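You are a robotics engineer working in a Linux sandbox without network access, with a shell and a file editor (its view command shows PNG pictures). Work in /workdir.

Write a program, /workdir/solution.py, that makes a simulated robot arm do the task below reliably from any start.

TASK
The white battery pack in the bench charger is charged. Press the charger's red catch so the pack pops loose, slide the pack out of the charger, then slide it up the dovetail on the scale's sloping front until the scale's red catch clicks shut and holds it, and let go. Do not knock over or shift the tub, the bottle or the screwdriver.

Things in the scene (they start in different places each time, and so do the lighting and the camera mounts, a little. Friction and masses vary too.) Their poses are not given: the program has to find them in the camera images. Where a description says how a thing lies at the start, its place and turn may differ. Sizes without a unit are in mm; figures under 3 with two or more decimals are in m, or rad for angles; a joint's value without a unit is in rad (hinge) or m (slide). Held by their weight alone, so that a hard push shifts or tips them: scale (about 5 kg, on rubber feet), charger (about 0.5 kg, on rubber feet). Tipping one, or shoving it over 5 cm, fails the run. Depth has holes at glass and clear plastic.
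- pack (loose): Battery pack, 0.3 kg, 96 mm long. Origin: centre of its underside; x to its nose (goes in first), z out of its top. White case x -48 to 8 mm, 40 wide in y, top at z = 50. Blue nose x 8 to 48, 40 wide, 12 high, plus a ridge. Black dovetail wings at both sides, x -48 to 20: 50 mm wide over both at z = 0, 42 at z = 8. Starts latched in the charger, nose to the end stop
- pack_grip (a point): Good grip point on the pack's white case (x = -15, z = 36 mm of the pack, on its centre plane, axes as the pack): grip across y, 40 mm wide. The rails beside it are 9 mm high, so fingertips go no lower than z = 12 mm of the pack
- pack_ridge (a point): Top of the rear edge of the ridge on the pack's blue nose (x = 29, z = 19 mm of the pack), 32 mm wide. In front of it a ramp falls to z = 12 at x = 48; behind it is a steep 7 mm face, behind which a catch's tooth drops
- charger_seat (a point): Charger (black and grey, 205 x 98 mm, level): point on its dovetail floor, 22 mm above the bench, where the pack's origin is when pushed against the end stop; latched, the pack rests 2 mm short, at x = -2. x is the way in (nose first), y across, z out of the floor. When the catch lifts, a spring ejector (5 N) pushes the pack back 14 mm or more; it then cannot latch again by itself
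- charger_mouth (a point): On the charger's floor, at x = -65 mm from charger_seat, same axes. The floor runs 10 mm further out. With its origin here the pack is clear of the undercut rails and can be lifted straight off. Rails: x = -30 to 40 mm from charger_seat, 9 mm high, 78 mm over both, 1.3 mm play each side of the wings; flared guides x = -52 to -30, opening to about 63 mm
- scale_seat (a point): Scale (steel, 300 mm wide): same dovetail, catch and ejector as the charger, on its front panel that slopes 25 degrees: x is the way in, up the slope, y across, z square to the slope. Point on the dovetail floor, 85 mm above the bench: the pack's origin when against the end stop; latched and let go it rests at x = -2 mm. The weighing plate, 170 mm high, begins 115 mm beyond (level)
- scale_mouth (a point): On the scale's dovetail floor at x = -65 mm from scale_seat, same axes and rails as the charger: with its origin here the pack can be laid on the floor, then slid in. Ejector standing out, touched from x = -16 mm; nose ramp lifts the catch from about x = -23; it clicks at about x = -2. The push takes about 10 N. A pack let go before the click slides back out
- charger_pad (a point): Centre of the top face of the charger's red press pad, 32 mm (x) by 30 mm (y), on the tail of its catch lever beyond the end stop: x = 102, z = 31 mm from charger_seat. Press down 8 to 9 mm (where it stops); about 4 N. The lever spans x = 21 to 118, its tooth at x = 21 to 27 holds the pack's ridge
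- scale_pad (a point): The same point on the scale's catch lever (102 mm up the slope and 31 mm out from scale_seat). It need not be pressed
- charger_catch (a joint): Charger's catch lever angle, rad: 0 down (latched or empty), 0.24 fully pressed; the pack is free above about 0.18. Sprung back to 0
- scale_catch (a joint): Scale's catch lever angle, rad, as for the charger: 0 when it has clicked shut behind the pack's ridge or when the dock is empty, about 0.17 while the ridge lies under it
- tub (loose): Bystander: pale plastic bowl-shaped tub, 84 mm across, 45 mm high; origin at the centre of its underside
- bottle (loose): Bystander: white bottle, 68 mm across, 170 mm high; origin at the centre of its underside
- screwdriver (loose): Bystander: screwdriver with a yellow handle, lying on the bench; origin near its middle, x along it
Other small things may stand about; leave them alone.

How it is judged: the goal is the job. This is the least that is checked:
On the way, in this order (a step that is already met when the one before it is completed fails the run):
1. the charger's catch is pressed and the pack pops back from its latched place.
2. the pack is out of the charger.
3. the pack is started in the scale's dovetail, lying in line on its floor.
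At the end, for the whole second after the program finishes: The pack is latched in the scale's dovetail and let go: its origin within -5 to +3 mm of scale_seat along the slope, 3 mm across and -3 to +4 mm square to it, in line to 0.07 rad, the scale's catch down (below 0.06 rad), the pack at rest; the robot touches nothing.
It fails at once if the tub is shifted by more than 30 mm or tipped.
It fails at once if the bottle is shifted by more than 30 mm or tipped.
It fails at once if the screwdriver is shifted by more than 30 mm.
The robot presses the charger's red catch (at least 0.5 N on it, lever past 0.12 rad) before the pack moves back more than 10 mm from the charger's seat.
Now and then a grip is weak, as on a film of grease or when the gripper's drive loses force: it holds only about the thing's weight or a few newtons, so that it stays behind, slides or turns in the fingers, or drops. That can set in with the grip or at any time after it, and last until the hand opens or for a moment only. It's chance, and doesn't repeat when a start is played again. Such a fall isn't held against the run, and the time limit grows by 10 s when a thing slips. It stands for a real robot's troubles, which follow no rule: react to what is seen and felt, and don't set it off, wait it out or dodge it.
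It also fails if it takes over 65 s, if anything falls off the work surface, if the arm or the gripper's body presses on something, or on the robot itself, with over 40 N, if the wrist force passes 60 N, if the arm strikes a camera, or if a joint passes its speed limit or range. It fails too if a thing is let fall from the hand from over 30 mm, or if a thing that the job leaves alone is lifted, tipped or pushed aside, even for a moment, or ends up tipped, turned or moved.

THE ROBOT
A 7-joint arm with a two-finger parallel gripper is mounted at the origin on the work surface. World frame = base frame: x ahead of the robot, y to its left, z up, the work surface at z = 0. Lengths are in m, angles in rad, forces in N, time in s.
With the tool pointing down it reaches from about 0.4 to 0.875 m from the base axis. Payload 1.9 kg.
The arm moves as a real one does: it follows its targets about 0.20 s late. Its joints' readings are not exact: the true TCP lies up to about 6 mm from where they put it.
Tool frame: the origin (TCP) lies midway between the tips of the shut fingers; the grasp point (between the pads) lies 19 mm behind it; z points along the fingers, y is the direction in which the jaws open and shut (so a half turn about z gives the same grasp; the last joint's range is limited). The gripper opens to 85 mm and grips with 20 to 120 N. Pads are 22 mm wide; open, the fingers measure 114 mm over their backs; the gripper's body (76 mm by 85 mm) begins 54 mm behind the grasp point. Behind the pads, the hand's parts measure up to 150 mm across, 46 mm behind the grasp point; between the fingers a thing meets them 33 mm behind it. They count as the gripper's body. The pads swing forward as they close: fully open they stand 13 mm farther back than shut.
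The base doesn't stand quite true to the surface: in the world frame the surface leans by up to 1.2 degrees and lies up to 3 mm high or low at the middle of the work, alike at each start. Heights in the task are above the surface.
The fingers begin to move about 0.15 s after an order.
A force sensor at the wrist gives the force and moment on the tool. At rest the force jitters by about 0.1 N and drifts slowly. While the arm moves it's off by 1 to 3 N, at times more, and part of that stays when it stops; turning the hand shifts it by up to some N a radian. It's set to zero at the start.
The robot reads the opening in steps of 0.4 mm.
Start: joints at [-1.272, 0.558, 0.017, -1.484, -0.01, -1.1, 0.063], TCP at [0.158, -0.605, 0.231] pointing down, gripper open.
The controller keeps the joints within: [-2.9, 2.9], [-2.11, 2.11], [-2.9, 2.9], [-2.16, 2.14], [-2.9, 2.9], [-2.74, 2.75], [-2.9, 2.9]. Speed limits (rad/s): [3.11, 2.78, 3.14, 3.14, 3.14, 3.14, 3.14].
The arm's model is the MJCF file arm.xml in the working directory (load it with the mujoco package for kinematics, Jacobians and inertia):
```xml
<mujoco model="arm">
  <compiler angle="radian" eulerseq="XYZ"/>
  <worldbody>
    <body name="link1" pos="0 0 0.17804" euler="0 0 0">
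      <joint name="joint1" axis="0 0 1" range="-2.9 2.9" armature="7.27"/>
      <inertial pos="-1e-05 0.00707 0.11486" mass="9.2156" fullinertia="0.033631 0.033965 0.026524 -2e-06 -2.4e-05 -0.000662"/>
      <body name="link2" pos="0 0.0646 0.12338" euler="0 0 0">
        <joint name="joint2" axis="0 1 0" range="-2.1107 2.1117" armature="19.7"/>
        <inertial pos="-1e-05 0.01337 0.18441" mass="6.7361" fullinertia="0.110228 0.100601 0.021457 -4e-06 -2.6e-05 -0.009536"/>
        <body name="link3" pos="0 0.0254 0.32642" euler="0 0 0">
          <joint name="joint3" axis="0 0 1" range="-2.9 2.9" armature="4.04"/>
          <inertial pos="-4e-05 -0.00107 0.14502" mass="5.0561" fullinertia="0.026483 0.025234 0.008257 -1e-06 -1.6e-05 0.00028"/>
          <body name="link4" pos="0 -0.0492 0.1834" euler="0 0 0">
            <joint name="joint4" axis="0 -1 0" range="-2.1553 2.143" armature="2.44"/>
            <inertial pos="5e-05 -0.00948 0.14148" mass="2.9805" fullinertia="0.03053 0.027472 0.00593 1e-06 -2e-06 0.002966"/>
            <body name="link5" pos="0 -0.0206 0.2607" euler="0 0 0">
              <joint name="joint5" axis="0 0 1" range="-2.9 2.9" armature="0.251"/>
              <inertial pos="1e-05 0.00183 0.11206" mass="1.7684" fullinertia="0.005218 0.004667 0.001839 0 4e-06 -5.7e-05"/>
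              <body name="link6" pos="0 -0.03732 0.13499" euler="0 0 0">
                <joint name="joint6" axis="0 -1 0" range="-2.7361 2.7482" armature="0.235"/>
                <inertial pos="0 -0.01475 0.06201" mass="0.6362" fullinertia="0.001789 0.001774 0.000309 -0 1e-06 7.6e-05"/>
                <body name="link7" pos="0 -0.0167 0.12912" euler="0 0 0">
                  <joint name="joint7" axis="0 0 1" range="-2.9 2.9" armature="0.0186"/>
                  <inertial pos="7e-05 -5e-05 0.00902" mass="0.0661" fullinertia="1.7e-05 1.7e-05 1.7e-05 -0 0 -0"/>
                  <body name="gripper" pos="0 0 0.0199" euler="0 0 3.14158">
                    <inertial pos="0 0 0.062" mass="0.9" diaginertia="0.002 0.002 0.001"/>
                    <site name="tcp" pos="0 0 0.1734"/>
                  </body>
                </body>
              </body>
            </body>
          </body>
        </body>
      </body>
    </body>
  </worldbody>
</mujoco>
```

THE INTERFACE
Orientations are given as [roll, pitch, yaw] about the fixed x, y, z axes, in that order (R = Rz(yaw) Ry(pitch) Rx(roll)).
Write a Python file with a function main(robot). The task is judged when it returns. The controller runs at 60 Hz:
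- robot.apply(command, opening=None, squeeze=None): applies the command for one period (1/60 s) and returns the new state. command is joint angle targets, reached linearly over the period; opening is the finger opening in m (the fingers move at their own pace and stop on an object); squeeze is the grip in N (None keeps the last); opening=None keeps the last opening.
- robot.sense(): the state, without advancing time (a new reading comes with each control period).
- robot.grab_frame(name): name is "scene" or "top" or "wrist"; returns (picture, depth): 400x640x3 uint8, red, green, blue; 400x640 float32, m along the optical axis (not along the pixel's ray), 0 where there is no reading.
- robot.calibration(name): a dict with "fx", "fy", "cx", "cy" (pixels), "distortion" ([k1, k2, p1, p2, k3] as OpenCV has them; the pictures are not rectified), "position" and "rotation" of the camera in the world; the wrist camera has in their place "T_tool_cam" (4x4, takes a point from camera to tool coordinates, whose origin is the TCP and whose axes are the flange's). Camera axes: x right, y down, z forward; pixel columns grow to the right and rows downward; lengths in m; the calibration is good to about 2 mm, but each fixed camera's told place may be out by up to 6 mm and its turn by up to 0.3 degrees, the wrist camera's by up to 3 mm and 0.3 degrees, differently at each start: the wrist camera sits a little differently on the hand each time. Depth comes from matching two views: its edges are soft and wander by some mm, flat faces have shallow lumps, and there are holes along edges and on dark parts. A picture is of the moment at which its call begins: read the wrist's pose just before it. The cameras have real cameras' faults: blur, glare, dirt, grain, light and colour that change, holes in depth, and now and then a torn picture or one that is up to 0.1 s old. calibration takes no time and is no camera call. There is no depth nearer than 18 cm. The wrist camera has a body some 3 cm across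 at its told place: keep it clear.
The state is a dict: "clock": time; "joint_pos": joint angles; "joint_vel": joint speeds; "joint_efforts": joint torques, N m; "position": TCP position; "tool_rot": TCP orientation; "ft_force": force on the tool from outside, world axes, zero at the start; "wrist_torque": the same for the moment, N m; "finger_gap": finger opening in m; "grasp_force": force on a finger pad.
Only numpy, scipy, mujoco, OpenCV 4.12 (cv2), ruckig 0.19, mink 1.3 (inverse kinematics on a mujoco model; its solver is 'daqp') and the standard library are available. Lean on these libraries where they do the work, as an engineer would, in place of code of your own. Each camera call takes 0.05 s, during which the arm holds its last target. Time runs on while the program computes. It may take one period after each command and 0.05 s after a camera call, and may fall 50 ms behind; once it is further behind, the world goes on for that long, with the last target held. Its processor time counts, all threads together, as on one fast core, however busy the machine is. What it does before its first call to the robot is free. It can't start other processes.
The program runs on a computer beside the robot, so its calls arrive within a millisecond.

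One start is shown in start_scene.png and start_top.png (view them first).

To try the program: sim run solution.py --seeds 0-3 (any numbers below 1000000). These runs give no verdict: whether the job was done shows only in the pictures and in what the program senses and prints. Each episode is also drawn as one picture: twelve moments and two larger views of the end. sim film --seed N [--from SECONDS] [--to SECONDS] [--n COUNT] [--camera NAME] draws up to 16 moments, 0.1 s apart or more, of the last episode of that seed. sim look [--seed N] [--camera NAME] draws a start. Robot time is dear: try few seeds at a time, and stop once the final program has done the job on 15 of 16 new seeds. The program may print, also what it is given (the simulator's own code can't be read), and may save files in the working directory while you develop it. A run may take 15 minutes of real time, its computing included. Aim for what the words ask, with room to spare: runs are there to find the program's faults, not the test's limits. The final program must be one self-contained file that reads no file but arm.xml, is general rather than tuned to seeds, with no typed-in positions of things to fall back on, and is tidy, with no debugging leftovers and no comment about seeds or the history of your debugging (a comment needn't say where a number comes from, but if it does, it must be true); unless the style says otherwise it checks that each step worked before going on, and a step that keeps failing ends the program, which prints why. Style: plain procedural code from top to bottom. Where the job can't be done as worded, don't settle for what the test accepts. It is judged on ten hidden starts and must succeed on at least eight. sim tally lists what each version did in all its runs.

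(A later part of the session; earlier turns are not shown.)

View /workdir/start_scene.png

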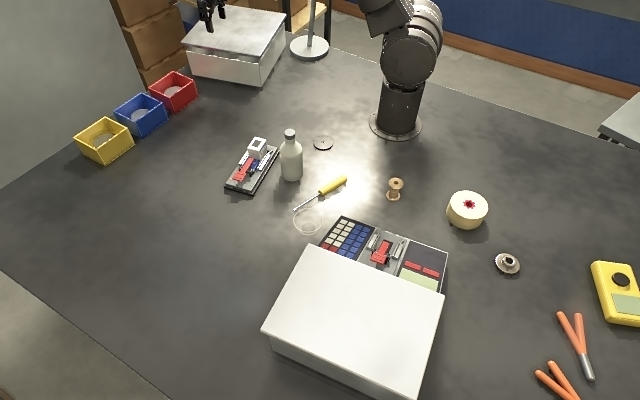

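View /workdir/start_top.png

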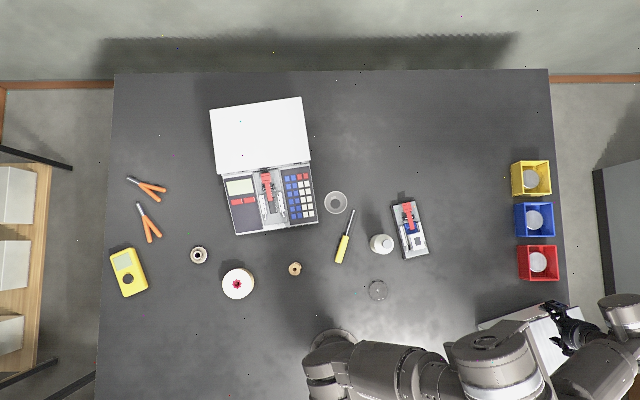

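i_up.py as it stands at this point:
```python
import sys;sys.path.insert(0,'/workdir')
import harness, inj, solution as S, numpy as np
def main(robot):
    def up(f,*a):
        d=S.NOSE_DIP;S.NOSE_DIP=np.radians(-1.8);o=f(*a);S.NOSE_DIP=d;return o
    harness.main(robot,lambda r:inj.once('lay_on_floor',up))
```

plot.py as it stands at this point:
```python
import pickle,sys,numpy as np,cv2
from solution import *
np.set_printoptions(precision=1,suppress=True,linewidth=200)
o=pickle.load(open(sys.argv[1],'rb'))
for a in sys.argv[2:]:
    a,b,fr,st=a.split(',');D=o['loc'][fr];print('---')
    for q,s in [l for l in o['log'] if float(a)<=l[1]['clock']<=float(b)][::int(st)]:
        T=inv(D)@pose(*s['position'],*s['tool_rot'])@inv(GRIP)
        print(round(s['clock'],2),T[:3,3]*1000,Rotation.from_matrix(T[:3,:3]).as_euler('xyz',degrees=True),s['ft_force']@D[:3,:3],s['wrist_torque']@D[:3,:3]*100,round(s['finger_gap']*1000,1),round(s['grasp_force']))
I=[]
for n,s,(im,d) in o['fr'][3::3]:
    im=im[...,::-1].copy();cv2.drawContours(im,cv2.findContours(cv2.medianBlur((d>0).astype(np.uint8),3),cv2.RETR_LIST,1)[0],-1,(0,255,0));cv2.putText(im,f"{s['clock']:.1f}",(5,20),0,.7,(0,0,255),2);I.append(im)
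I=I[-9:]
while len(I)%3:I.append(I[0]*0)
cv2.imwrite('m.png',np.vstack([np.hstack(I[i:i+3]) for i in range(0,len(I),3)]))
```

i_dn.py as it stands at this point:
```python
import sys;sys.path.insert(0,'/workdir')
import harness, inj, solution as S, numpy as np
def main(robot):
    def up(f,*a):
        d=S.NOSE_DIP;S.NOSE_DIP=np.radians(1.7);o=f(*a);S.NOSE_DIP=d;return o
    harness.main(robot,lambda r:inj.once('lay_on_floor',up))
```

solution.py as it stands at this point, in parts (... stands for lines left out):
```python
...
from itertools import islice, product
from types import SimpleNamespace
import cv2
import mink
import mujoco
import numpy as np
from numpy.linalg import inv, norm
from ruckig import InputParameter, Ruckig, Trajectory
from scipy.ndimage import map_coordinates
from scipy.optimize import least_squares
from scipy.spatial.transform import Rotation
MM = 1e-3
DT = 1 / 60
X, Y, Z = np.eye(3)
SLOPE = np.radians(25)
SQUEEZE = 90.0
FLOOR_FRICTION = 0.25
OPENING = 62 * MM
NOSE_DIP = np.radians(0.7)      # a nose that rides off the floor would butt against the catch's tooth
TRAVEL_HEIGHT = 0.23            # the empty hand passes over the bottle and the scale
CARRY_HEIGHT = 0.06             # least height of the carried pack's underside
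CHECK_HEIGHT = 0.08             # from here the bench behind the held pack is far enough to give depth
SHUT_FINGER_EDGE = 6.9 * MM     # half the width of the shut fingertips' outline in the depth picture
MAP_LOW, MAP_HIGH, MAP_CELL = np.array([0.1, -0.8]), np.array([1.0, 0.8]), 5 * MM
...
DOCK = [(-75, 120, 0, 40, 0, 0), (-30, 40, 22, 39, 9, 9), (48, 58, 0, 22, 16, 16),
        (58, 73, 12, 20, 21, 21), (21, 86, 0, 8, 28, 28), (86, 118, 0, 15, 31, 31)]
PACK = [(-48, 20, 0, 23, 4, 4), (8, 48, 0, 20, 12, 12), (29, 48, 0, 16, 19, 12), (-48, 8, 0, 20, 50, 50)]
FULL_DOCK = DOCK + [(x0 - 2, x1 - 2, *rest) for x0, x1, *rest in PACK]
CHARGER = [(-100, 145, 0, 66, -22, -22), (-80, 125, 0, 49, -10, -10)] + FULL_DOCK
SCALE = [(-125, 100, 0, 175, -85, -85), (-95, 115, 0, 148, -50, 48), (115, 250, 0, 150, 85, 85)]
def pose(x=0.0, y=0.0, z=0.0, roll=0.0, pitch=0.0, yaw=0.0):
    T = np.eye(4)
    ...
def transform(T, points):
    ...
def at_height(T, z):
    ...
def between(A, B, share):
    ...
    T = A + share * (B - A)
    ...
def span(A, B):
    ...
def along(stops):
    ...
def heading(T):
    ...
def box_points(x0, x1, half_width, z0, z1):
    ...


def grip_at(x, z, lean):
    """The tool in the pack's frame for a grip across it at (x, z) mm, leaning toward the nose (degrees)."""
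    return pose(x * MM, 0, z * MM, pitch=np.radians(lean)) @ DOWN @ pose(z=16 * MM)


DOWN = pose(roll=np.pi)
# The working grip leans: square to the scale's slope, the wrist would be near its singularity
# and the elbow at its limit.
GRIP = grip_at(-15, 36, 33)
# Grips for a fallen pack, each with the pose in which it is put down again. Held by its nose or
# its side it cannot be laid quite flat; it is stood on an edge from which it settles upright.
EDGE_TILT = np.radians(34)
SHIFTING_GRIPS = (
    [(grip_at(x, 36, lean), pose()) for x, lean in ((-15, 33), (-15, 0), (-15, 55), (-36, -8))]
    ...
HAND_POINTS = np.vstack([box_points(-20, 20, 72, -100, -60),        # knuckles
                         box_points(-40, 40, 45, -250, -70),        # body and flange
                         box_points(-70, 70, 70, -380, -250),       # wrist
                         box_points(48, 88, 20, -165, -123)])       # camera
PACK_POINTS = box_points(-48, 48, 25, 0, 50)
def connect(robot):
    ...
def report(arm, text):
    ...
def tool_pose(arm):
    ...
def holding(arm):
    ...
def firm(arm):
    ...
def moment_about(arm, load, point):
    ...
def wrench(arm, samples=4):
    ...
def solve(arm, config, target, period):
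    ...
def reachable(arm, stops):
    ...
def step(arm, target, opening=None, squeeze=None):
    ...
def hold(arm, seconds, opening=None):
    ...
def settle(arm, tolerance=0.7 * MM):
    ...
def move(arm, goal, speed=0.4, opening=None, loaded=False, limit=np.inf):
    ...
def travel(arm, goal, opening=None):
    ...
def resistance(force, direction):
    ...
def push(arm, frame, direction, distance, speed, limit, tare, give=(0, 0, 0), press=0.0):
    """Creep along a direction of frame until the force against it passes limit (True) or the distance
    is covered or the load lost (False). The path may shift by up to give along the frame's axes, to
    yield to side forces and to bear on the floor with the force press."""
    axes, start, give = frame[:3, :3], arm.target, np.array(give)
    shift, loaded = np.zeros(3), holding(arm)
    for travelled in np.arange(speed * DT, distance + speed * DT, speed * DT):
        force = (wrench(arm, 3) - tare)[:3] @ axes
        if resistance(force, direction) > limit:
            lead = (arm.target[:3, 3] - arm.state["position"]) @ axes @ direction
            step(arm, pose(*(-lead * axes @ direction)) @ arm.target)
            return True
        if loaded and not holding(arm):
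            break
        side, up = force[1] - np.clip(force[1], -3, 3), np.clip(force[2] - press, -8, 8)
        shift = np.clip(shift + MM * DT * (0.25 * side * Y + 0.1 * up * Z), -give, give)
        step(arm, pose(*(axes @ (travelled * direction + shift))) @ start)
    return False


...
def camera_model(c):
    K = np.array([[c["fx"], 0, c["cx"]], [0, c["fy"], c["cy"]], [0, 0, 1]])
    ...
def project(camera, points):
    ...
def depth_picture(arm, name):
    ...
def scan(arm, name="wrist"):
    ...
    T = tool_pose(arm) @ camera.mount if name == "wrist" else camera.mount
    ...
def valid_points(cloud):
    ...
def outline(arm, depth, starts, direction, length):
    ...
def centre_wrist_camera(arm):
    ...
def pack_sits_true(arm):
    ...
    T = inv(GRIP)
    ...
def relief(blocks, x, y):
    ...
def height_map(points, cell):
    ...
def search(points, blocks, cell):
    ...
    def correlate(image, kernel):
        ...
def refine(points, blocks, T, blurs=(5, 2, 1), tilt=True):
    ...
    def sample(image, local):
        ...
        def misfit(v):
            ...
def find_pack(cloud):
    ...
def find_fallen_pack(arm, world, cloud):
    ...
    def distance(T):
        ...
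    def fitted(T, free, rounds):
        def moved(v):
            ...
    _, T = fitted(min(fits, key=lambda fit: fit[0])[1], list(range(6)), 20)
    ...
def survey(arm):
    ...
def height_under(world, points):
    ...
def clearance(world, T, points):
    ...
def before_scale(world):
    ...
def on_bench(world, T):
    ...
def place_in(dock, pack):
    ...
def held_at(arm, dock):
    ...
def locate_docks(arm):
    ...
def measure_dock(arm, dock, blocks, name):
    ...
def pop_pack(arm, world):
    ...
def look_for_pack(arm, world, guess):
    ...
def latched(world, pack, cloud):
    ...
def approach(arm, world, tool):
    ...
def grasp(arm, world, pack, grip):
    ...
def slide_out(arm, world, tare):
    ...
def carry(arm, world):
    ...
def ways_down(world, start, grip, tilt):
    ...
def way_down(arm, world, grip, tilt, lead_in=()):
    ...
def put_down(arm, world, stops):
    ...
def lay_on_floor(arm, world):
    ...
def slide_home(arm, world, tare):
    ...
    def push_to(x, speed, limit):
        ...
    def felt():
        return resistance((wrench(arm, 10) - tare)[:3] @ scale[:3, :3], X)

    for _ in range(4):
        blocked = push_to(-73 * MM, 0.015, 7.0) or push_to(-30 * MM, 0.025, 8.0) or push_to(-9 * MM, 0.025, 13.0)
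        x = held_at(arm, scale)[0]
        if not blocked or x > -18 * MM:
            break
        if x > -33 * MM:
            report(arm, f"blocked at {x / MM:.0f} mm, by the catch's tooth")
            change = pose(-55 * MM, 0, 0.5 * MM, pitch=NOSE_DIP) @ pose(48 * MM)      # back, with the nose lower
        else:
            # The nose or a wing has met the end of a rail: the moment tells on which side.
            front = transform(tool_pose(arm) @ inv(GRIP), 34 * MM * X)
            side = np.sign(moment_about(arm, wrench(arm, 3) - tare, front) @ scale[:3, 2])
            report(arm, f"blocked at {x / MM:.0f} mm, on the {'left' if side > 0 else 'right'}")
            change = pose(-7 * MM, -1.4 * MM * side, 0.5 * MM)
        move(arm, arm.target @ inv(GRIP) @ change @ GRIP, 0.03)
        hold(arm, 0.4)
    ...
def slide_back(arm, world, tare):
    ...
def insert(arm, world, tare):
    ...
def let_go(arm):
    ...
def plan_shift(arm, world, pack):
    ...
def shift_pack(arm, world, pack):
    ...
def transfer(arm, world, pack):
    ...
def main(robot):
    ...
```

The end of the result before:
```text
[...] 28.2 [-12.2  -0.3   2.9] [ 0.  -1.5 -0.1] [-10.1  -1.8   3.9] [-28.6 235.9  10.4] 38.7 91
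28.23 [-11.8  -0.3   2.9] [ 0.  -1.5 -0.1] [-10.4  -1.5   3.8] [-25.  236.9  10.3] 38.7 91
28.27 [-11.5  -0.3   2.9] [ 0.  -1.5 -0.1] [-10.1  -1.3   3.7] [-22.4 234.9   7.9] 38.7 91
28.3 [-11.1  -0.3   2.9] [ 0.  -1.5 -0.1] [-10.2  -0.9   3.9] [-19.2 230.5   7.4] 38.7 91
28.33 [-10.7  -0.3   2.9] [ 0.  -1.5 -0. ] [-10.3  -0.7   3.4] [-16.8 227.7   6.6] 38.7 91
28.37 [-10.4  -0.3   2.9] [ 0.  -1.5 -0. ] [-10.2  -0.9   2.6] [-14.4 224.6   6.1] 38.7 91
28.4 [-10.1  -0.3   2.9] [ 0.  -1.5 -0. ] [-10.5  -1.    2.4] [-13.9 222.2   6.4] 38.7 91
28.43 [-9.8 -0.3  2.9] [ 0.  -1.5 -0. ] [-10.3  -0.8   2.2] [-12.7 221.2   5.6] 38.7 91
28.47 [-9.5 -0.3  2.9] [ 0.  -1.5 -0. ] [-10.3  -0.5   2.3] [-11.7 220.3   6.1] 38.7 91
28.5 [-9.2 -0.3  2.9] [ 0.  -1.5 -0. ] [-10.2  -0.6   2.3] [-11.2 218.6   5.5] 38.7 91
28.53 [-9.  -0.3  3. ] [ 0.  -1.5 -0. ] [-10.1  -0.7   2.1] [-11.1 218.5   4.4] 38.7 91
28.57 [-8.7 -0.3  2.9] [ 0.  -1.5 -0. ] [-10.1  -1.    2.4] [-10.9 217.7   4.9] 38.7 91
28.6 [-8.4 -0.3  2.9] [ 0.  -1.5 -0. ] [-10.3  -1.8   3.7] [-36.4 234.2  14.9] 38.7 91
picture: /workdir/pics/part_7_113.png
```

```bash
cd /workdir && sed -i 's/-1.8/-2.8/' i_up.py && sim run i_up.py --seeds 113 | tee o.txt; python plot.py $(grep -o 'd/r_[0-9]*.pkl' o.txt) 26.4,34,scale,6; sim tally | tail -6
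```

```text
seed 113: ran (63.98 s, 1.02 s of it while the program computed)
  peaks (forces smoothed over 0.04 s; joint_speed as a share of its limit): {'wrist_N': 17.9, 'joint_speed': 0.62}
  printed:
      3.1 s  scale measured, 85% of the points fit
      6.0 s  charger measured, 86% of the points fit
          [locate_docks 0.9-6.0 peak 5 N ]
     11.9 s  pack popped loose
          [pop_pack 6.2-11.9 peak 17 N [-37.9   0.8  -2.5   0.   -0.1   0.3]]
          [grasp 12.1-15.3 peak 10 N ]
          [slide_out 15.3-17.0 peak 4 N ]
     17.0 s  carrying it 60 mm above the bench
          [carry 17.0-21.0 peak 6 N ]
     24.3 s  the scale's floor met +2.5 mm from where it was seen
          [lay_on_floor 21.5-24.4 peak 10 N ]
     30.6 s  the end stop met +0.8 mm from where it was seen
          [slide_home 24.4-30.6 peak 19 N ]
          [look_for_pack 31.1-34.1 peak 4 N [-170.6  -15.1  -16.4    2.    25.3    5.5]]
     34.1 s  righting the pack on a free patch of the bench
          [grasp 34.4-40.2 peak 8 N ]
          [put_down 40.2-44.3 peak 10 N ]
          [shift_pack 34.4-45.6 peak 17 N ]
          [look_for_pack 45.6-49.0 peak 3 N [-190.8   -0.3   -7.     0.1   24.9    0.4]]
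          [grasp 49.2-53.6 peak 9 N ]
     53.6 s  carrying it 60 mm above the bench
          [carry 53.6-55.2 peak 5 N ]
     59.0 s  the scale's floor met -0.8 mm from where it was seen
          [lay_on_floor 55.7-59.1 peak 9 N ]
     62.5 s  stopped: harness clock
    d/r_26661.pkl
seed 113 drawn, picture: /workdir/pics/film_72_113.png
1 run
---
26.4 [-55.7  -0.3   2.2] [ 0.  -2.7  0. ] [-6.  -0.4 11.9] [  7.3 222.1   1.3] 38.7 92
26.5 [-53.3  -0.3   2.3] [ 0.  -2.7  0. ] [-6.8  0.2 12.5] [  8.3 231.   -0.4] 38.7 92
26.6 [-50.8  -0.3   2.4] [ 0.  -2.7  0. ] [-6.5  0.5 13.2] [  7.9 239.2   1.3] 38.7 92
26.7 [-48.4  -0.3   2.6] [ 0.  -2.7  0. ] [-6.9  0.7 13.2] [  6.6 247.4   1.2] 38.7 92
26.8 [-46.1  -0.5   2.7] [-0.  -2.7  0. ] [-7.6 -1.5 13.4] [-26.8 263.8   9.2] 38.7 92
26.9 [-43.6  -0.8   2.8] [-0.  -2.7  0.1] [-7.1 -1.1 12.6] [-13.  260.2   7.9] 38.7 92
27.0 [-41.1  -0.8   2.9] [-0.  -2.6  0.1] [-7.1 -1.2 13.6] [ -9.2 265.7   6. ] 38.7 92
27.1 [-38.7  -0.8   3. ] [-0.  -2.6  0.1] [-7.9 -1.8 14.5] [-27.3 295.4  17.3] 38.7 92
27.2 [-36.4  -0.8   3. ] [-0.  -2.6  0. ] [-7.8 -1.8 15.1] [-23.5 310.   13.1] 38.7 92
27.3 [-34.   -0.8   3.1] [-0.  -2.6  0. ] [-8.2 -1.7 15.9] [-23.1 323.5  11.9] 38.7 92
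27.4 [-31.7  -0.8   3.2] [-0.  -2.6  0. ] [-8.7 -1.6 15.9] [-22.2 334.   11. ] 38.7 92
27.5 [-29.2  -0.8   3.3] [-0.  -2.6  0. ] [-8.  -1.2 16.1] [-21.9 340.2  11. ] 38.7 92
27.6 [-26.8  -0.8   3.3] [ 0.  -2.6  0. ] [-7.7 -1.9 16.1] [-21.8 345.6  11.2] 38.7 92
27.7 [-24.2  -0.8   3.4] [-0.  -2.6  0. ] [-7.7 -1.1 16.4] [-15.3 339.1   8.4] 38.7 92
27.8 [-23.2  -0.6   3.3] [ 0.  -2.4 -0. ] [-14.4  -3.4   9.3] [-57.  392.2  23.2] 38.7 91
27.9 [-20.1  -0.8   3.4] [ 0.  -2.5  0. ] [-8.2 -0.2 14.3] [ -5.7 345.6   5.7] 38.7 92
28.0 [-17.   -0.7   3.5] [ 0.  -2.5  0. ] [-9.  -0.5 12.9] [ -9.9 326.4   5.9] 38.7 92
28.1 [-14.4  -0.7   3.5] [-0.  -2.6  0. ] [-8.4 -1.2 12.5] [-11.4 321.8   6.1] 38.7 92
28.2 [-12.8  -0.6   3.5] [ 0.  -2.5 -0. ] [-11.7  -2.3  10.4] [-37.4 354.6  14. ] 38.7 91
28.3 [-11.9  -0.6   3.5] [ 0.  -2.4 -0. ] [-12.2  -1.3  10.7] [-25.8 356.5   9.9] 38.7 91
28.4 [-10.8  -0.6   3.5] [ 0.  -2.4  0. ] [-12.4  -1.2   8.7] [-18.  341.6   7.8] 38.7 91
28.5 [-9.9 -0.6  3.5] [ 0.  -2.4  0. ] [-12.   -0.9   7.8] [-16.6 330.5   6.8] 38.7 91
28.6 [-9.  -0.6  3.5] [ 0.  -2.4  0. ] [-11.8  -0.8   7.3] [-14.5 323.6   6.1] 38.7 91
28.7 [-8.2 -0.6  3.5] [ 0.  -2.5 -0. ] [-12.2  -2.5   7.3] [-42.5 336.9  18. ] 38.7 91
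28.8 [-7.4 -0.5  3.6] [ 0.  -2.5 -0. ] [-12.4  -1.7   6.2] [-33.6 326.4  12.2] 38.7 91
28.9 [-6.8 -0.6  3.6] [ 0.  -2.5 -0. ] [-12.   -2.3   5.9] [-35.  323.   13.6] 38.7 91
29.0 [-6.  -0.5  3.6] [ 0.  -2.5 -0. ] [-11.7  -1.8   5.5] [-34.5 317.   13.2] 38.7 91
29.1 [-5.3 -0.5  3.6] [ 0.  -2.5 -0. ] [-11.6  -2.    5. ] [-34.9 310.2  13.3] 38.7 91
29.2 [-4.5 -0.5  3.6] [ 0.  -2.5 -0. ] [-11.8  -1.7   4.6] [-34.1 308.2  13.1] 38.7 91
29.3 [-3.8 -0.5  3.6] [ 0.  -2.5 -0. ] [-11.6  -2.    4.5] [-36.  306.5  14.3] 38.7 91
29.4 [-3.1 -0.5  3.6] [ 0.  -2.5 -0. ] [-12.   -2.1   4.4] [-35.8 304.6  13. ] 38.7 91
29.5 [-2.4 -0.5  3.6] [ 0.  -2.5 -0. ] [-11.6  -2.6   4.5] [-34.4 296.4  13.5] 38.7 91
29.6 [-1.5 -0.5  3.7] [ 0.  -2.5 -0. ] [-10.8  -1.7   4.6] [-32.4 295.7  12.7] 38.7 91
29.7 [-0.8 -0.5  3.7] [ 0.  -2.5 -0. ] [-11.3  -2.    4.1] [-33.1 291.7  13.7] 38.7 91
29.8 [-0.1 -0.5  3.7] [ 0.  -2.5 -0. ] [-11.1  -1.7   3.8] [-34.3 292.4  12.9] 38.7 91
29.9 [ 0.6 -0.5  3.7] [ 0.  -2.5 -0. ] [-11.5  -2.1   3.6] [-33.1 287.5  13.6] 38.7 91
30.0 [ 0.8 -0.4  3.7] [ 0.  -2.5 -0. ] [-14.6  -3.6   2. ] [-61.4 319.4  31.6] 38.7 91
30.1 [ 0.8 -0.4  3.7] [ 0.  -2.5 -0. ] [-14.   -3.3   3.5] [-57.9 323.   29.7] 38.7 91
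30.2 [ 0.8 -0.5  3.7] [ 0.  -2.5 -0. ] [-14.   -3.3   3.6] [-59.2 324.   29.6] 38.7 91
30.3 [ 0.8 -0.5  3.7] [ 0.  -2.5 -0. ] [-14.   -3.2   3.5] [-59.3 323.   29.3] 38.7 91
30.4 [ 0.8 -0.4  3.7] [ 0.  -2.5 -0. ] [-14.1  -3.2   3.6] [-59.1 323.3  29.7] 38.7 91
30.5 [ 0.8 -0.4  3.7] [ 0.  -2.5 -0. ] [-14.   -3.2   3.6] [-58.9 323.2  30.4] 38.7 91
30.6 [ 0.8 -0.5  3.7] [ 0.  -2.5 -0. ] [-14.   -3.3   3.6] [-57.8 323.3  28.9] 38.7 91
30.7 [ 0.8 -0.5  3.7] [ 0.  -2.5 -0. ] [-14.1  -3.2   3.6] [-58.5 323.7  29.2] 38.7 91
30.8 [2.1 0.1 3.1] [ 0.1 -2.7 -0.1] [-0.8  0.2  0.7] [-2.3 -4.6 -3.7] 47.0 0
30.9 [2.5 0.5 2.9] [ 0.1 -2.7 -0.1] [-0.8  0.2 -0.1] [ 0.3 -7.1 -4.3] 61.0 0
31.0 [2.7 0.5 2.8] [ 0.1 -2.7 -0.1] [-0.7  0.3 -0.1] [-0.6 -7.2 -4.3] 62.2 0
31.1 [2.7 0.5 2.8] [ 0.  -2.7 -0. ] [-0.6  0.1  0. ] [-1.1 -7.2 -3.4] 62.2 0
31.2 [2.7 0.5 2.8] [ 0.1 -2.7 -0. ] [-0.6  0.1  0.2] [-0.8 -7.5 -3.7] 62.2 0
31.3 [3.1 0.5 3.5] [ 0.  -2.8 -0. ] [-0.8  0.3 -0.4] [-1.1 -9.5 -2.7] 62.2 0
31.4 [ 6.2  0.7 12.6] [ 0.1 -2.5 -0.1] [-2.1  1.3 -1.3] [-0.9 -7.9 -3.2] 62.2 0
31.5 [15.3  0.7 31.7] [ 0.1 -2.6 -0.1] [-0.5  0.2  0.6] [-0.8 -7.6 -2.6] 62.2 0
31.6 [27.5  0.2 57.5] [ 0.  -2.7 -0.1] [ 0.1  0.9 -0. ] [ 0.3 -7.7 -2.9] 62.2 0
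31.7 [40.1 -0.3 84.2] [-0.1 -2.9  0. ] [ 0.3  0.  -1. ] [-2.3 -6.5 -3.2] 62.2 0
31.8 [ 49.9  -0.5 104.9] [-0.2 -3.1  0.1] [-0.   1.4  3.1] [ 0.8 -6.5 -2.6] 62.2 0
31.9 [ 54.8  -0.3 116.5] [-0.2 -3.1  0.1] [0.4 0.4 0.4] [-0.4 -6.1 -1.6] 62.2 0
32.0 [ 55.6   0.3 120. ] [-0.  -3.   0.1] [-1.1  1.   0.2] [ 1.4 -1.5 -3.1] 62.2 0
32.1 [ 58.    1.6 122. ] [ 0.1 -3.8  0.3] [1.1 0.6 0.1] [ -0.1 -15.   -3.3] 62.2 0
32.2 [ 53.7   2.5 125.3] [ 0.2 -5.5  0.4] [-0.8  0.8  0.9] [ 0.6 -4.1 -3.2] 62.2 0
32.3 [ 49.    2.1 131.4] [ 0.1 -7.1  0.4] [-1.1  1.   1.9] [-0.8  1.8 -1.3] 62.2 0
32.4 [ 46.    1.3 134.1] [-0.  -7.9  0.3] [-1.3  0.2  0.8] [ 0.1  0.9 -2.2] 62.2 0
32.5 [ 42.9   1.  133.4] [ 0.  -8.   0.2] [-1.4  0.6 -0.5] [ 0.2 -0.5 -2.4] 62.2 0
32.6 [ 41.1   0.7 132.7] [ 0.  -8.   0.1] [-0.3  0.4 -0.2] [-0.7 -0.5 -2.9] 62.2 0
32.7 [ 40.2   0.5 132.4] [ 0.  -8.   0.1] [-0.3  0.2 -0.1] [ 0.2 -1.4 -1.8] 62.2 0
32.95 [ 39.3   0.2 132.2] [ 0.  -7.9 -0. ] [-0.4  0.3 -0.1] [-1.8 -1.8 -2. ] 62.2 0
33.05 [ 39.4   0.2 132.6] [ 0. -8.  0.] [-0.3  0.7  0.2] [ 0.  -1.5 -2.3] 62.2 0
33.15 [ 38.    1.1 133.2] [ 0.1 -7.7 -0.2] [ 0.7 -0.2  0.4] [-5.5 -7.9 -0.3] 62.2 0
33.25 [ 25.9   1.7 137.9] [ 0.2 -5.  -0.6] [-1.7 -1.3 -0.5] [ 1.2 -2.2 -3.3] 62.2 0
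33.35 [ 11.    1.  142.4] [ 0.2 -0.2 -0.7] [-1.8 -0.1  0.5] [ -1.5 -10.1  -1.1] 62.2 0
33.45 [ -7.5   1.4 145.5] [ 0.3  5.8 -0.6] [0.8 0.7 0.5] [ -1.2 -15.8  -0.5] 62.2 0
33.55 [-23.8   1.8 147.7] [ 0.4 11.1 -0.6] [-1.  -0.5  0.3] [ -0.8 -21.5  -1.3] 62.2 0
33.65 [-33.3   1.9 149.2] [ 0.4 14.2 -0.6] [-0.6 -0.1 -0.6] [ -0.1 -25.4  -1.1] 62.2 0
33.75 [-36.    0.8 151.4] [ 0.2 15.5 -0.5] [-0.6  0.2  0.7] [ -1.5 -25.8  -1.7] 62.2 0
33.85 [-35.2   0.2 152.6] [ 0.1 15.9 -0.3] [-0.1  0.1 -0. ] [ -1.7 -27.6  -1.8] 62.2 0
33.95 [-34.4   0.2 152.7] [ 0.  16.1 -0.2] [-0.5  0.2  0.1] [ -1.  -28.   -2.3] 62.2 0
version 20, i_up.py: 1 runs, on seeds 113; peak wrist force 28 N, highest fall 0 mm, largest shift of a thing to be left alone 0 mm
version 21, i_up.py: 1 runs, on seeds 113; peak wrist force 17 N, highest fall 0 mm, largest shift of a thing to be left alone 0 mm
version 22, i_dn.py: 1 runs, on seeds 107; peak wrist force 16 N, highest fall 0 mm, largest shift of a thing to be left alone 0 mm
version 23, i_out.py: 1 runs, on seeds 113; peak wrist force 17 N, highest fall 12 mm, largest shift of a thing to be left alone 0 mm
version 24, i_up.py: 1 runs, on seeds 113; peak wrist force 18 N, highest fall 8 mm, largest shift of a thing to be left alone 0 mm
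The program as it stands hasn't run.
```

```bash
cd /workdir && python - <<'E'
s=open('solution.py').read()
def rep(a,b):
    global s
    assert s.count(a)==1,a
    s=s.replace(a,b)
rep('''    yield to side forces and to bear on the floor with the force press."""
    axes, start, give = frame[:3, :3], arm.target, np.array(give)
    shift, loaded = np.zeros(3), holding(arm)
    for travelled in np.arange(speed * DT, distance + speed * DT, speed * DT):
        force = (wrench(arm, 3) - tare)[:3] @ axes
''','''    yield to side forces and to bear on the floor with the force press. While it bears on the floor the
    pack is also let pitch until it lies flat: with its nose up, the catch cannot drop behind the ridge."""
    axes, start, give = frame[:3, :3], arm.target, np.array(give)
    shift, loaded = np.zeros(3), holding(arm)
    for travelled in np.arange(speed * DT, distance + speed * DT, speed * DT):
        load = wrench(arm, 3) - tare
        force = load[:3] @ axes
''')
rep('''        step(arm, pose(*(axes @ (travelled * direction + shift))) @ start)
''','''        if press:
            moment = moment_about(arm, load, (tool_pose(arm) @ inv(GRIP))[:3, 3]) @ axes[:, 1]
            start = start @ dip_nose(0.05 * DT * (moment - np.clip(moment, -0.45, 0.2)))
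        step(arm, pose(*(axes @ (travelled * direction + shift))) @ start)
''')
rep('''DOWN = pose(roll=np.pi)
''','''def dip_nose(angle):
    """The motion of the tool, in its own frame, that lowers the held pack's nose about its tail."""
    return inv(GRIP) @ pose(-48 * MM, pitch=angle) @ pose(48 * MM) @ GRIP


DOWN = pose(roll=np.pi)
''')
rep('''            change = pose(-55 * MM, 0, 0.5 * MM, pitch=NOSE_DIP) @ pose(48 * MM)      # back, with the nose lower
''','''            side, dip = 0, NOSE_DIP
''')
rep('''            side = np.sign(moment_about(arm, wrench(arm, 3) - tare, front) @ scale[:3, 2])
''','''            side, dip = np.sign(moment_about(arm, wrench(arm, 3) - tare, front) @ scale[:3, 2]), 0
''')
rep('''            change = pose(-7 * MM, -1.4 * MM * side, 0.5 * MM)
        move(arm, arm.target @ inv(GRIP) @ change @ GRIP, 0.03)
''','''        back = scale[:3, :3] @ np.array([-7, -1.4 * side, 0.5]) * MM
        move(arm, pose(*back) @ arm.target @ dip_nose(dip), 0.03)
''')
open('solution.py','w').write(s)
E
sed -i 's/(1.7)/(3.0)/' i_dn.py; grep radians i_dn.py i_up.py
sim run i_up.py --seeds 113 | tee o.txt; python plot.py $(grep -o 'd/r_[0-9]*.pkl' o.txt) 24.2,31,scale,9;sim run i_dn.py --seeds 107 | tee o.txt; python plot.py $(grep -o 'd/r_[0-9]*.pkl' o.txt) 23.5,31,scale,9
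```

```text
i_dn.py:        d=S.NOSE_DIP;S.NOSE_DIP=np.radians(3.0);o=f(*a);S.NOSE_DIP=d;return o
i_up.py:        d=S.NOSE_DIP;S.NOSE_DIP=np.radians(-2.8);o=f(*a);S.NOSE_DIP=d;return o
seed 113: ran (34.41 s, 0.86 s of it while the program computed)
  peaks (forces smoothed over 0.04 s; joint_speed as a share of its limit): {'wrist_N': 27.92, 'joint_speed': 0.41}
  printed:
      2.9 s  scale measured, 85% of the points fit
      5.9 s  charger measured, 86% of the points fit
          [locate_docks 0.8-5.9 peak 6 N ]
     11.8 s  pack popped loose
          [pop_pack 6.1-11.8 peak 16 N [-38.9   0.6  -2.5   0.   -0.1   0.5]]
          [grasp 12.0-15.1 peak 10 N ]
          [slide_out 15.1-16.8 peak 4 N ]
     16.8 s  carrying it 60 mm above the bench
          [carry 16.8-20.8 peak 5 N ]
     24.1 s  the scale's floor met +2.4 mm from where it was seen
          [lay_on_floor 21.3-24.2 peak 10 N ]
     30.4 s  the end stop met +0.3 mm from where it was seen
          [slide_home 24.2-30.4 peak 29 N ]
          [look_for_pack 30.9-32.7 peak 4 N [-0.3 -0.1 -0.9  0.3  0.3  0.3]]
     32.7 s  done: the pack is latched in the scale
    d/r_28207.pkl
seed 113 drawn, picture: /workdir/pics/film_73_113.png
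1 run
---
24.21 [-90.    0.3  -0. ] [ 0.1 -2.8  0. ] [-0.8  3.3 10.1] [ 60.1  48.2 -19.2] 38.7 92
24.36 [-89.8  -0.1   0.1] [ 0.  -2.8  0. ] [-4.9  1.7  7.3] [36.4 97.8 -8.6] 38.7 92
24.51 [-87.6  -1.2   0.3] [-0.1 -2.9  0. ] [-4.7  0.8  5.5] [16.2 88.  -1.5] 38.7 92
24.66 [-84.8  -1.5   0.6] [-0.2 -3.   0.1] [-2.9  0.2  1.6] [ 4.7 39.3  0.4] 38.7 91
24.81 [-82.8  -0.9   0.6] [-0.1 -2.9  0. ] [-3.4 -0.9  3.9] [-8.8 63.2  6.8] 38.7 91
24.96 [-81.1  -0.5   0.7] [-0.  -2.8 -0. ] [-3.4 -0.2  4. ] [ 5.4 72.7  1.7] 38.7 91
25.11 [-78.9  -0.4   0.9] [-0.  -2.8 -0. ] [-4.  -0.1  5.1] [ 7.6 86.6  1.1] 38.7 91
25.26 [-76.7  -0.4   1. ] [-0.  -2.8 -0. ] [-4.7 -0.   6.1] [  8.8 101.2   1.4] 38.7 91
25.41 [-74.5  -0.4   1.1] [-0.  -2.7 -0. ] [-4.6 -0.   6.8] [  9.8 110.4   1.3] 38.7 91
25.56 [-71.6  -0.4   1.3] [-0.  -2.7 -0. ] [-4.2 -0.2  7.7] [  9.  126.1   1.1] 38.7 91
25.71 [-68.2  -0.4   1.5] [-0.  -2.7 -0. ] [-5.2 -0.1  9.5] [ 10.2 147.    1. ] 38.7 91
25.86 [-64.7  -0.3   1.6] [-0.  -2.6 -0. ] [-5.5 -0.5 10.2] [ 11.5 168.8   1.4] 38.7 92
26.01 [-61.1  -0.4   1.8] [-0.  -2.5 -0. ] [-5.7 -0.2 10.5] [ 12.6 183.6   1. ] 38.7 92
26.16 [-57.5  -0.4   2. ] [ 0.  -2.4 -0. ] [-6.4 -0.7 11.3] [ 13.1 201.    0.9] 38.7 92
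26.31 [-53.9  -0.3   2.1] [ 0.  -2.3 -0. ] [-6.   0.2 12.8] [ 11.3 221.7   3.4] 38.7 92
26.46 [-50.2  -0.2   2.2] [ 0.  -2.1 -0.1] [-6.4 -0.1 13.6] [  9.3 248.2   4.1] 38.7 92
26.61 [-46.6   0.1   2.1] [ 0.  -1.9 -0.2] [-6.8 -2.  15.2] [-27.6 280.9  15.7] 38.7 92
26.76 [-42.9  -0.    2.1] [ 0.  -1.7 -0.3] [-8.  -3.1 17.3] [-54.9 319.8  27.9] 38.7 92
26.91 [-39.3   0.1   2. ] [ 0.1 -1.4 -0.4] [-7.7 -2.9 17. ] [-40.7 328.9  25.6] 38.7 92
27.06 [-35.8   0.3   1.9] [ 0.1 -1.1 -0.6] [-8.7 -4.9 19.6] [-70.5 375.9  41.7] 38.7 92
27.21 [-32.3   0.4   1.7] [ 0.1 -0.6 -0.6] [-8.3 -3.7 19.1] [-39.4 376.8  32.4] 38.7 92
27.36 [-28.7   0.5   1.5] [ 0.1 -0.2 -0.6] [-9.4 -3.5 22. ] [-25.7 377.4  33.7] 38.7 93
27.51 [-24.9   0.4   1.4] [ 0.1  0.3 -0.6] [-9.3 -2.4 25.2] [ -8.5 357.6  28.2] 38.7 93
27.66 [-21.    0.3   1.4] [ 0.1  0.5 -0.6] [-9.6 -2.5 26.5] [ -1.2 338.1  25.1] 38.7 93
27.81 [-17.5   0.3   1.4] [ 0.1  0.7 -0.6] [-11.3  -2.2  24.9] [ -3.1 331.7  24.1] 38.7 93
27.96 [-13.8   0.3   1.5] [ 0.1  0.7 -0.6] [-15.2  -1.7  21.8] [ -7.5 348.   20.9] 38.7 92
28.11 [-12.4   0.3   1.5] [ 0.1  0.8 -0.6] [-14.9  -1.9  22.2] [ -8.6 340.9  20.6] 38.7 92
28.26 [-10.8   0.3   1.5] [ 0.1  0.8 -0.6] [-14.5  -0.9  20.2] [ -0.3 321.   16.8] 38.7 92
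28.41 [-9.4  0.3  1.5] [ 0.1  0.8 -0.5] [-14.4  -0.6  18.8] [  4.  306.1  15.1] 38.7 92
28.56 [-8.2  0.2  1.6] [ 0.1  0.8 -0.5] [-13.9  -0.7  17.7] [  7.  292.5  13. ] 38.7 92
28.71 [-7.   0.2  1.6] [ 0.1  0.8 -0.5] [-13.2  -0.3  16.5] [ 13.8 276.2   9.7] 38.7 92
28.86 [-5.7  0.2  1.6] [ 0.1  0.8 -0.4] [-13.1  -0.4  15.4] [ 17.2 262.    7.7] 38.7 92
29.01 [-4.7  0.2  1.7] [ 0.1  0.8 -0.4] [-12.5   0.4  14.2] [ 19.5 250.9   7.1] 38.7 92
29.16 [-3.5  0.2  1.7] [ 0.1  0.8 -0.4] [-12.    0.6  13.1] [ 24.4 237.1   5.4] 38.7 92
29.31 [-2.3  0.1  1.7] [ 0.1  0.8 -0.4] [-11.8   0.7  12.2] [ 25.6 225.9   4.3] 38.7 92
29.46 [-1.2  0.1  1.7] [ 0.1  0.7 -0.3] [-11.7   0.6  11.6] [ 27.  217.2   2.8] 38.7 92
29.61 [-0.1  0.1  1.8] [ 0.1  0.7 -0.3] [-10.3   1.2  11. ] [ 30.3 192.5   0.3] 38.7 91
29.76 [0.2 0.1 1.9] [ 0.1  0.8 -0.3] [-14.5  -0.3   9.6] [  0.9 259.1  12.2] 38.7 91
29.91 [0.3 0.2 1.9] [ 0.1  0.9 -0.4] [-16.2  -0.6  10.1] [ -7.7 286.1  17.5] 38.7 91
30.06 [0.3 0.2 1.9] [ 0.1  0.9 -0.4] [-16.1  -0.6  10.2] [ -8.  287.8  17.9] 38.7 91
30.21 [0.3 0.2 2. ] [ 0.1  0.9 -0.4] [-16.1  -0.6  10.2] [ -8.3 287.3  17.2] 38.7 91
30.36 [0.3 0.2 1.9] [ 0.1  0.9 -0.4] [-16.1  -0.6  10.2] [ -8.2 286.8  17.7] 38.7 91
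30.51 [0.3 0.2 1.9] [ 0.1  0.9 -0.4] [-16.2  -0.6  10.2] [ -8.1 287.2  17.8] 38.7 91
30.66 [ 2.3 -0.3  0.9] [ 0.   0.6 -0.3] [-0.5  0.1 -0.5] [ -4.2 -11.8  -1.7] 49.6 0
30.81 [ 2.8 -0.3  0.7] [-0.   0.5 -0.2] [-0.5  0.7  0.3] [ -2.1 -11.4  -5.1] 62.2 0
30.96 [ 3.  -0.5  0.6] [-0.   0.4 -0.2] [-0.7  0.3 -0.1] [ -0.4 -10.6  -3.8] 62.2 0
seed 107: ran (64.17 s, 1.03 s of it while the program computed)
  peaks (forces smoothed over 0.04 s; joint_speed as a share of its limit): {'wrist_N': 26.44, 'joint_speed': 0.43}
  printed:
      3.2 s  scale measured, 85% of the points fit
      6.0 s  charger measured, 87% of the points fit
          [locate_docks 0.9-6.0 peak 7 N ]
     11.6 s  pack popped loose
          [pop_pack 6.2-11.6 peak 16 N [-43.3  -0.6  -0.2  -0.1  -0.3  -0.4]]
          [grasp 11.8-14.9 peak 11 N ]
          [slide_out 14.9-16.5 peak 9 N ]
     16.5 s  carrying it 60 mm above the bench
          [carry 16.6-20.1 peak 7 N ]
     23.9 s  the scale's floor met -0.8 mm from where it was seen
          [lay_on_floor 20.5-23.9 peak 9 N ]
     26.4 s  blocked at -47 mm, on the left
     28.1 s  blocked at -47 mm, on the left
     29.9 s  blocked at -46 mm, on the right
     31.6 s  blocked at -46 mm, on the left
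          [slide_home 23.9-32.8 peak 27 N ]
     32.8 s  the pack did not go home
          [slide_back 32.8-33.7 peak 4 N ]
     34.3 s  putting the pack down to grip it afresh
          [put_down 34.3-37.6 peak 9 N ]
          [look_for_pack 38.0-40.0 peak 5 N [-226.1    1.    10.7   -0.9   25.2   -0.2]]
          [grasp 40.2-44.5 peak 8 N ]
     44.5 s  carrying it 60 mm above the bench
          [carry 44.6-46.6 peak 6 N ]
          [lay_on_floor 47.1-51.0 peak 6 N ]
     51.6 s  putting the pack down to grip it afresh
          [put_down 51.6-54.7 peak 6 N ]
          [look_for_pack 55.2-57.1 peak 3 N [-225.     0.9   10.    -0.4   25.5    0.2]]
          [grasp 57.3-61.6 peak 7 N ]
     61.6 s  carrying it 60 mm above the bench
     62.5 s  stopped: harness clock
    d/r_29734.pkl
seed 107 drawn, picture: /workdir/pics/film_74_107.png
1 run
---
23.5 [-90.1  -0.3   3.8] [-0.  3. -0.] [-0.8  0.5 -3.7] [ -2.  -22.3   0.4] 39.0 91
23.65 [-90.   -0.4   3. ] [-0.  3. -0.] [-1.2  0.4 -3.5] [ -1.8 -22.6   1. ] 39.0 91
23.8 [-90.1  -0.4   2.1] [-0.  3. -0.] [-1.6  0.5 -1.4] [-0.6 -9.4 -0.4] 39.0 91
23.95 [-90.4  -0.4   1.6] [-0.   3.1 -0. ] [-2.4  1.6  9.8] [17.4 58.3 -4.6] 39.0 92
24.1 [-90.4  -0.4   1.6] [-0.   3.1 -0. ] [-2.1  1.7 11. ] [18.3 59.5 -5.8] 39.0 92
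24.25 [-88.2  -1.    1.6] [-0.1  2.9  0. ] [-4.1  0.7  7.9] [ 6.  74.1 -2.2] 39.0 92
24.4 [-84.9  -1.2   1.7] [-0.1  2.7  0. ] [-1.4 -0.   0.8] [-11.1  16.1   6.5] 39.0 91
24.55 [-82.5   0.1   1.8] [-0.   2.8  0. ] [-2.1 -0.2  0.6] [-7.6 10.8  0.5] 39.0 91
24.7 [-80.9   0.2   2. ] [0.  2.9 0.1] [-2.2  0.4  1.1] [-4.3 11.7  0. ] 39.0 91
24.85 [-78.6   0.1   2. ] [0.  2.9 0.1] [-2.   0.2 -0.5] [-3.4 -0.2 -0.4] 39.0 91
25.0 [-76.4   0.5   2.1] [ 0.   2.9 -0. ] [-2.   0.6 -1. ] [-3.  -2.5 -0.2] 39.0 91
25.15 [-74.2   0.4   2.1] [0. 3. 0.] [-2.   0.3 -1. ] [-8.6 -4.6  1.1] 39.0 91
25.3 [-71.3   0.2   2.2] [0.  3.  0.1] [-1.5 -0.1 -2.4] [ -5.  -10.8   0.9] 39.0 91
25.45 [-67.8   0.4   2.2] [ 0.  3. -0.] [-1.9 -0.4 -1.3] [-15.   -2.    3.6] 39.0 91
25.6 [-64.1   0.3   2.1] [ 0.  3. -0.] [-1.5 -0.3 -0.7] [-12.7   2.3   3. ] 39.0 91
25.75 [-60.4   0.3   2.2] [0. 3. 0.] [-1.6 -0.4 -0.4] [-12.4   5.1   4.3] 39.0 91
25.9 [-56.7   0.4   2.1] [0. 3. 0.] [-2.7  0.3  0.2] [-10.7   9.3   2.9] 39.0 91
26.05 [-52.9   0.3   2.2] [0. 3. 0.] [-2.4  0.3  0.9] [-8.2 14.2  1.8] 39.0 91
26.2 [-49.2   0.3   2.2] [0. 3. 0.] [-2.4  1.   1.6] [-10.7  18.6   2.8] 39.0 91
26.35 [-47.4   0.4   2.5] [0.1 3.2 0. ] [-11.1  -1.9   1.2] [-52.9 161.5  36.4] 39.0 91
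26.5 [-47.2   0.4   2.7] [ 0.1  3.5 -0. ] [-13.6  -2.2   4. ] [-58.2 226.7  46.3] 39.0 91
26.65 [-47.2   0.4   2.7] [ 0.1  3.5 -0. ] [-13.4  -2.2   4.2] [-56.2 224.5  44.6] 39.0 91
26.8 [-47.5   0.4   2.1] [ 0.1  3.4 -0. ] [-9.5 -2.4 14.5] [-56.1 216.   44.7] 39.0 93
26.95 [-48.1   0.5   1.3] [0.1 3.2 0. ] [-1.6 -3.4 26.6] [-78.6 126.7  43. ] 39.0 95
27.1 [-48.3   0.6   1.2] [0. 3. 0.] [ 0.7 -5.1 23.3] [-105.5   66.4   45. ] 39.0 95
27.25 [-48.4   0.6   1.1] [0.  2.9 0.1] [ 1.8 -5.7 23.3] [-114.    47.2   45.3] 39.0 95
27.4 [-48.4   0.6   1.1] [-0.   2.9  0.1] [ 1.9 -5.9 23.5] [-115.7   43.9   45.7] 39.0 95
27.55 [-48.4   0.6   1.1] [-0.   2.9  0.1] [ 2.  -5.9 23.5] [-116.3   42.5   46.3] 39.0 95
27.7 [-48.4   0.6   1.1] [-0.   2.9  0.1] [ 1.9 -5.9 23.5] [-116.1   43.3   45.8] 39.0 95
27.85 [-48.4   0.6   1.1] [-0.   2.9  0.1] [ 1.8 -5.9 23.5] [-115.1   43.    46.1] 39.0 95
28.0 [-48.1   0.6   1.4] [0.  3.  0.1] [-5.3 -5.  19.1] [-103.4  148.2   40.6] 39.0 94
28.15 [-47.4   0.5   2.2] [0.1 3.1 0.1] [-15.7  -5.1   6.9] [-105.4  274.7   63.6] 39.0 92
28.3 [-46.5   0.9   2.1] [0.2 3.  0.1] [-15.6  -3.8   2.1] [-82.5 257.5  58.6] 39.0 91
28.45 [-46.4   1.    1.6] [0.1 2.8 0.1] [-11.2  -3.8   8.5] [-79.3 215.3  52.6] 39.0 92
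28.6 [-46.5   1.    1.3] [0.1 2.5 0.2] [-6.9 -6.3  5.9] [-118.8  128.4   57.9] 39.0 92
28.75 [-47.1   0.7   1. ] [0.1 2.2 0.3] [-0.4 -0.6  4.2] [-24.3  -0.7  10. ] 39.0 92
28.9 [-50.5   0.    1.7] [0.1 2.2 0.2] [-1.2  0.6 -2.8] [ -2.2 -19.2  -0.2] 39.0 92
29.05 [-52.7  -1.5   3.1] [0.1 2.2 0.1] [-1.2  0.8 -3.9] [ -2.4 -20.1   1.7] 39.0 92
29.2 [-53.3  -2.5   3.9] [ 0.   2.1 -0. ] [-1.2  0.2 -3.8] [ -2.4 -20.7   1.3] 39.0 92
29.35 [-53.7  -2.7   4.2] [ 0.   2.1 -0. ] [-1.4  0.6 -3.7] [ -1.8 -18.9   0.9] 39.0 92
29.5 [-53.7  -2.8   4.2] [ 0.   2.1 -0. ] [-1.3  0.4 -3.5] [ -2.1 -21.2   0.9] 39.0 92
29.65 [-52.5  -3.    5.4] [ 0.1  2.3 -0.1] [-1.5  0.  -3.9] [ -1.7 -17.1  -1. ] 39.0 92
29.8 [-46.8  -3.8   6.7] [ 0.1  2.1 -0.1] [-3.8 10.1 -2.7] [172.   27.5 -59.1] 39.0 92
29.95 [-45.9  -4.    6.9] [ 0.1  2.5 -0.3] [-10.9   8.9  -4. ] [150.5 149.5 -66.1] 39.0 92
30.1 [-45.4  -4.3   6.8] [ 0.1  2.5 -0.3] [-10.5   5.7  -3.8] [ 91.  143.8 -47.3] 39.0 92
30.25 [-45.4  -4.3   6. ] [ 0.1  2.4 -0.2] [-9.4  6.4 -1.3] [ 99.8 137.9 -49.7] 39.0 92
30.4 [-46.1  -4.2   4.5] [ 0.1  2.1 -0.2] [-1.7  3.2 -2.5] [ 53.3  -1.7 -17. ] 39.0 92
30.55 [-49.2  -3.4   3.7] [ 0.   2.1 -0.2] [-1.   0.6 -3.5] [ -1.3 -20.4   0.6] 39.0 92
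30.7 [-51.9  -2.6   4.5] [ 0.   2.1 -0.3] [-1.3  0.6 -3.6] [ -1.4 -20.3   0.8] 39.0 92
30.85 [-52.6  -1.9   4.6] [ 0.   2.1 -0.2] [-1.4 -0.1 -3.4] [ -2.1 -19.8   1.4] 39.0 92
31.0 [-52.7  -0.9   4.4] [ 0.1  2.1 -0.2] [-1.1  0.1 -3.4] [ -1.6 -21.1   0.8] 39.0 92
```

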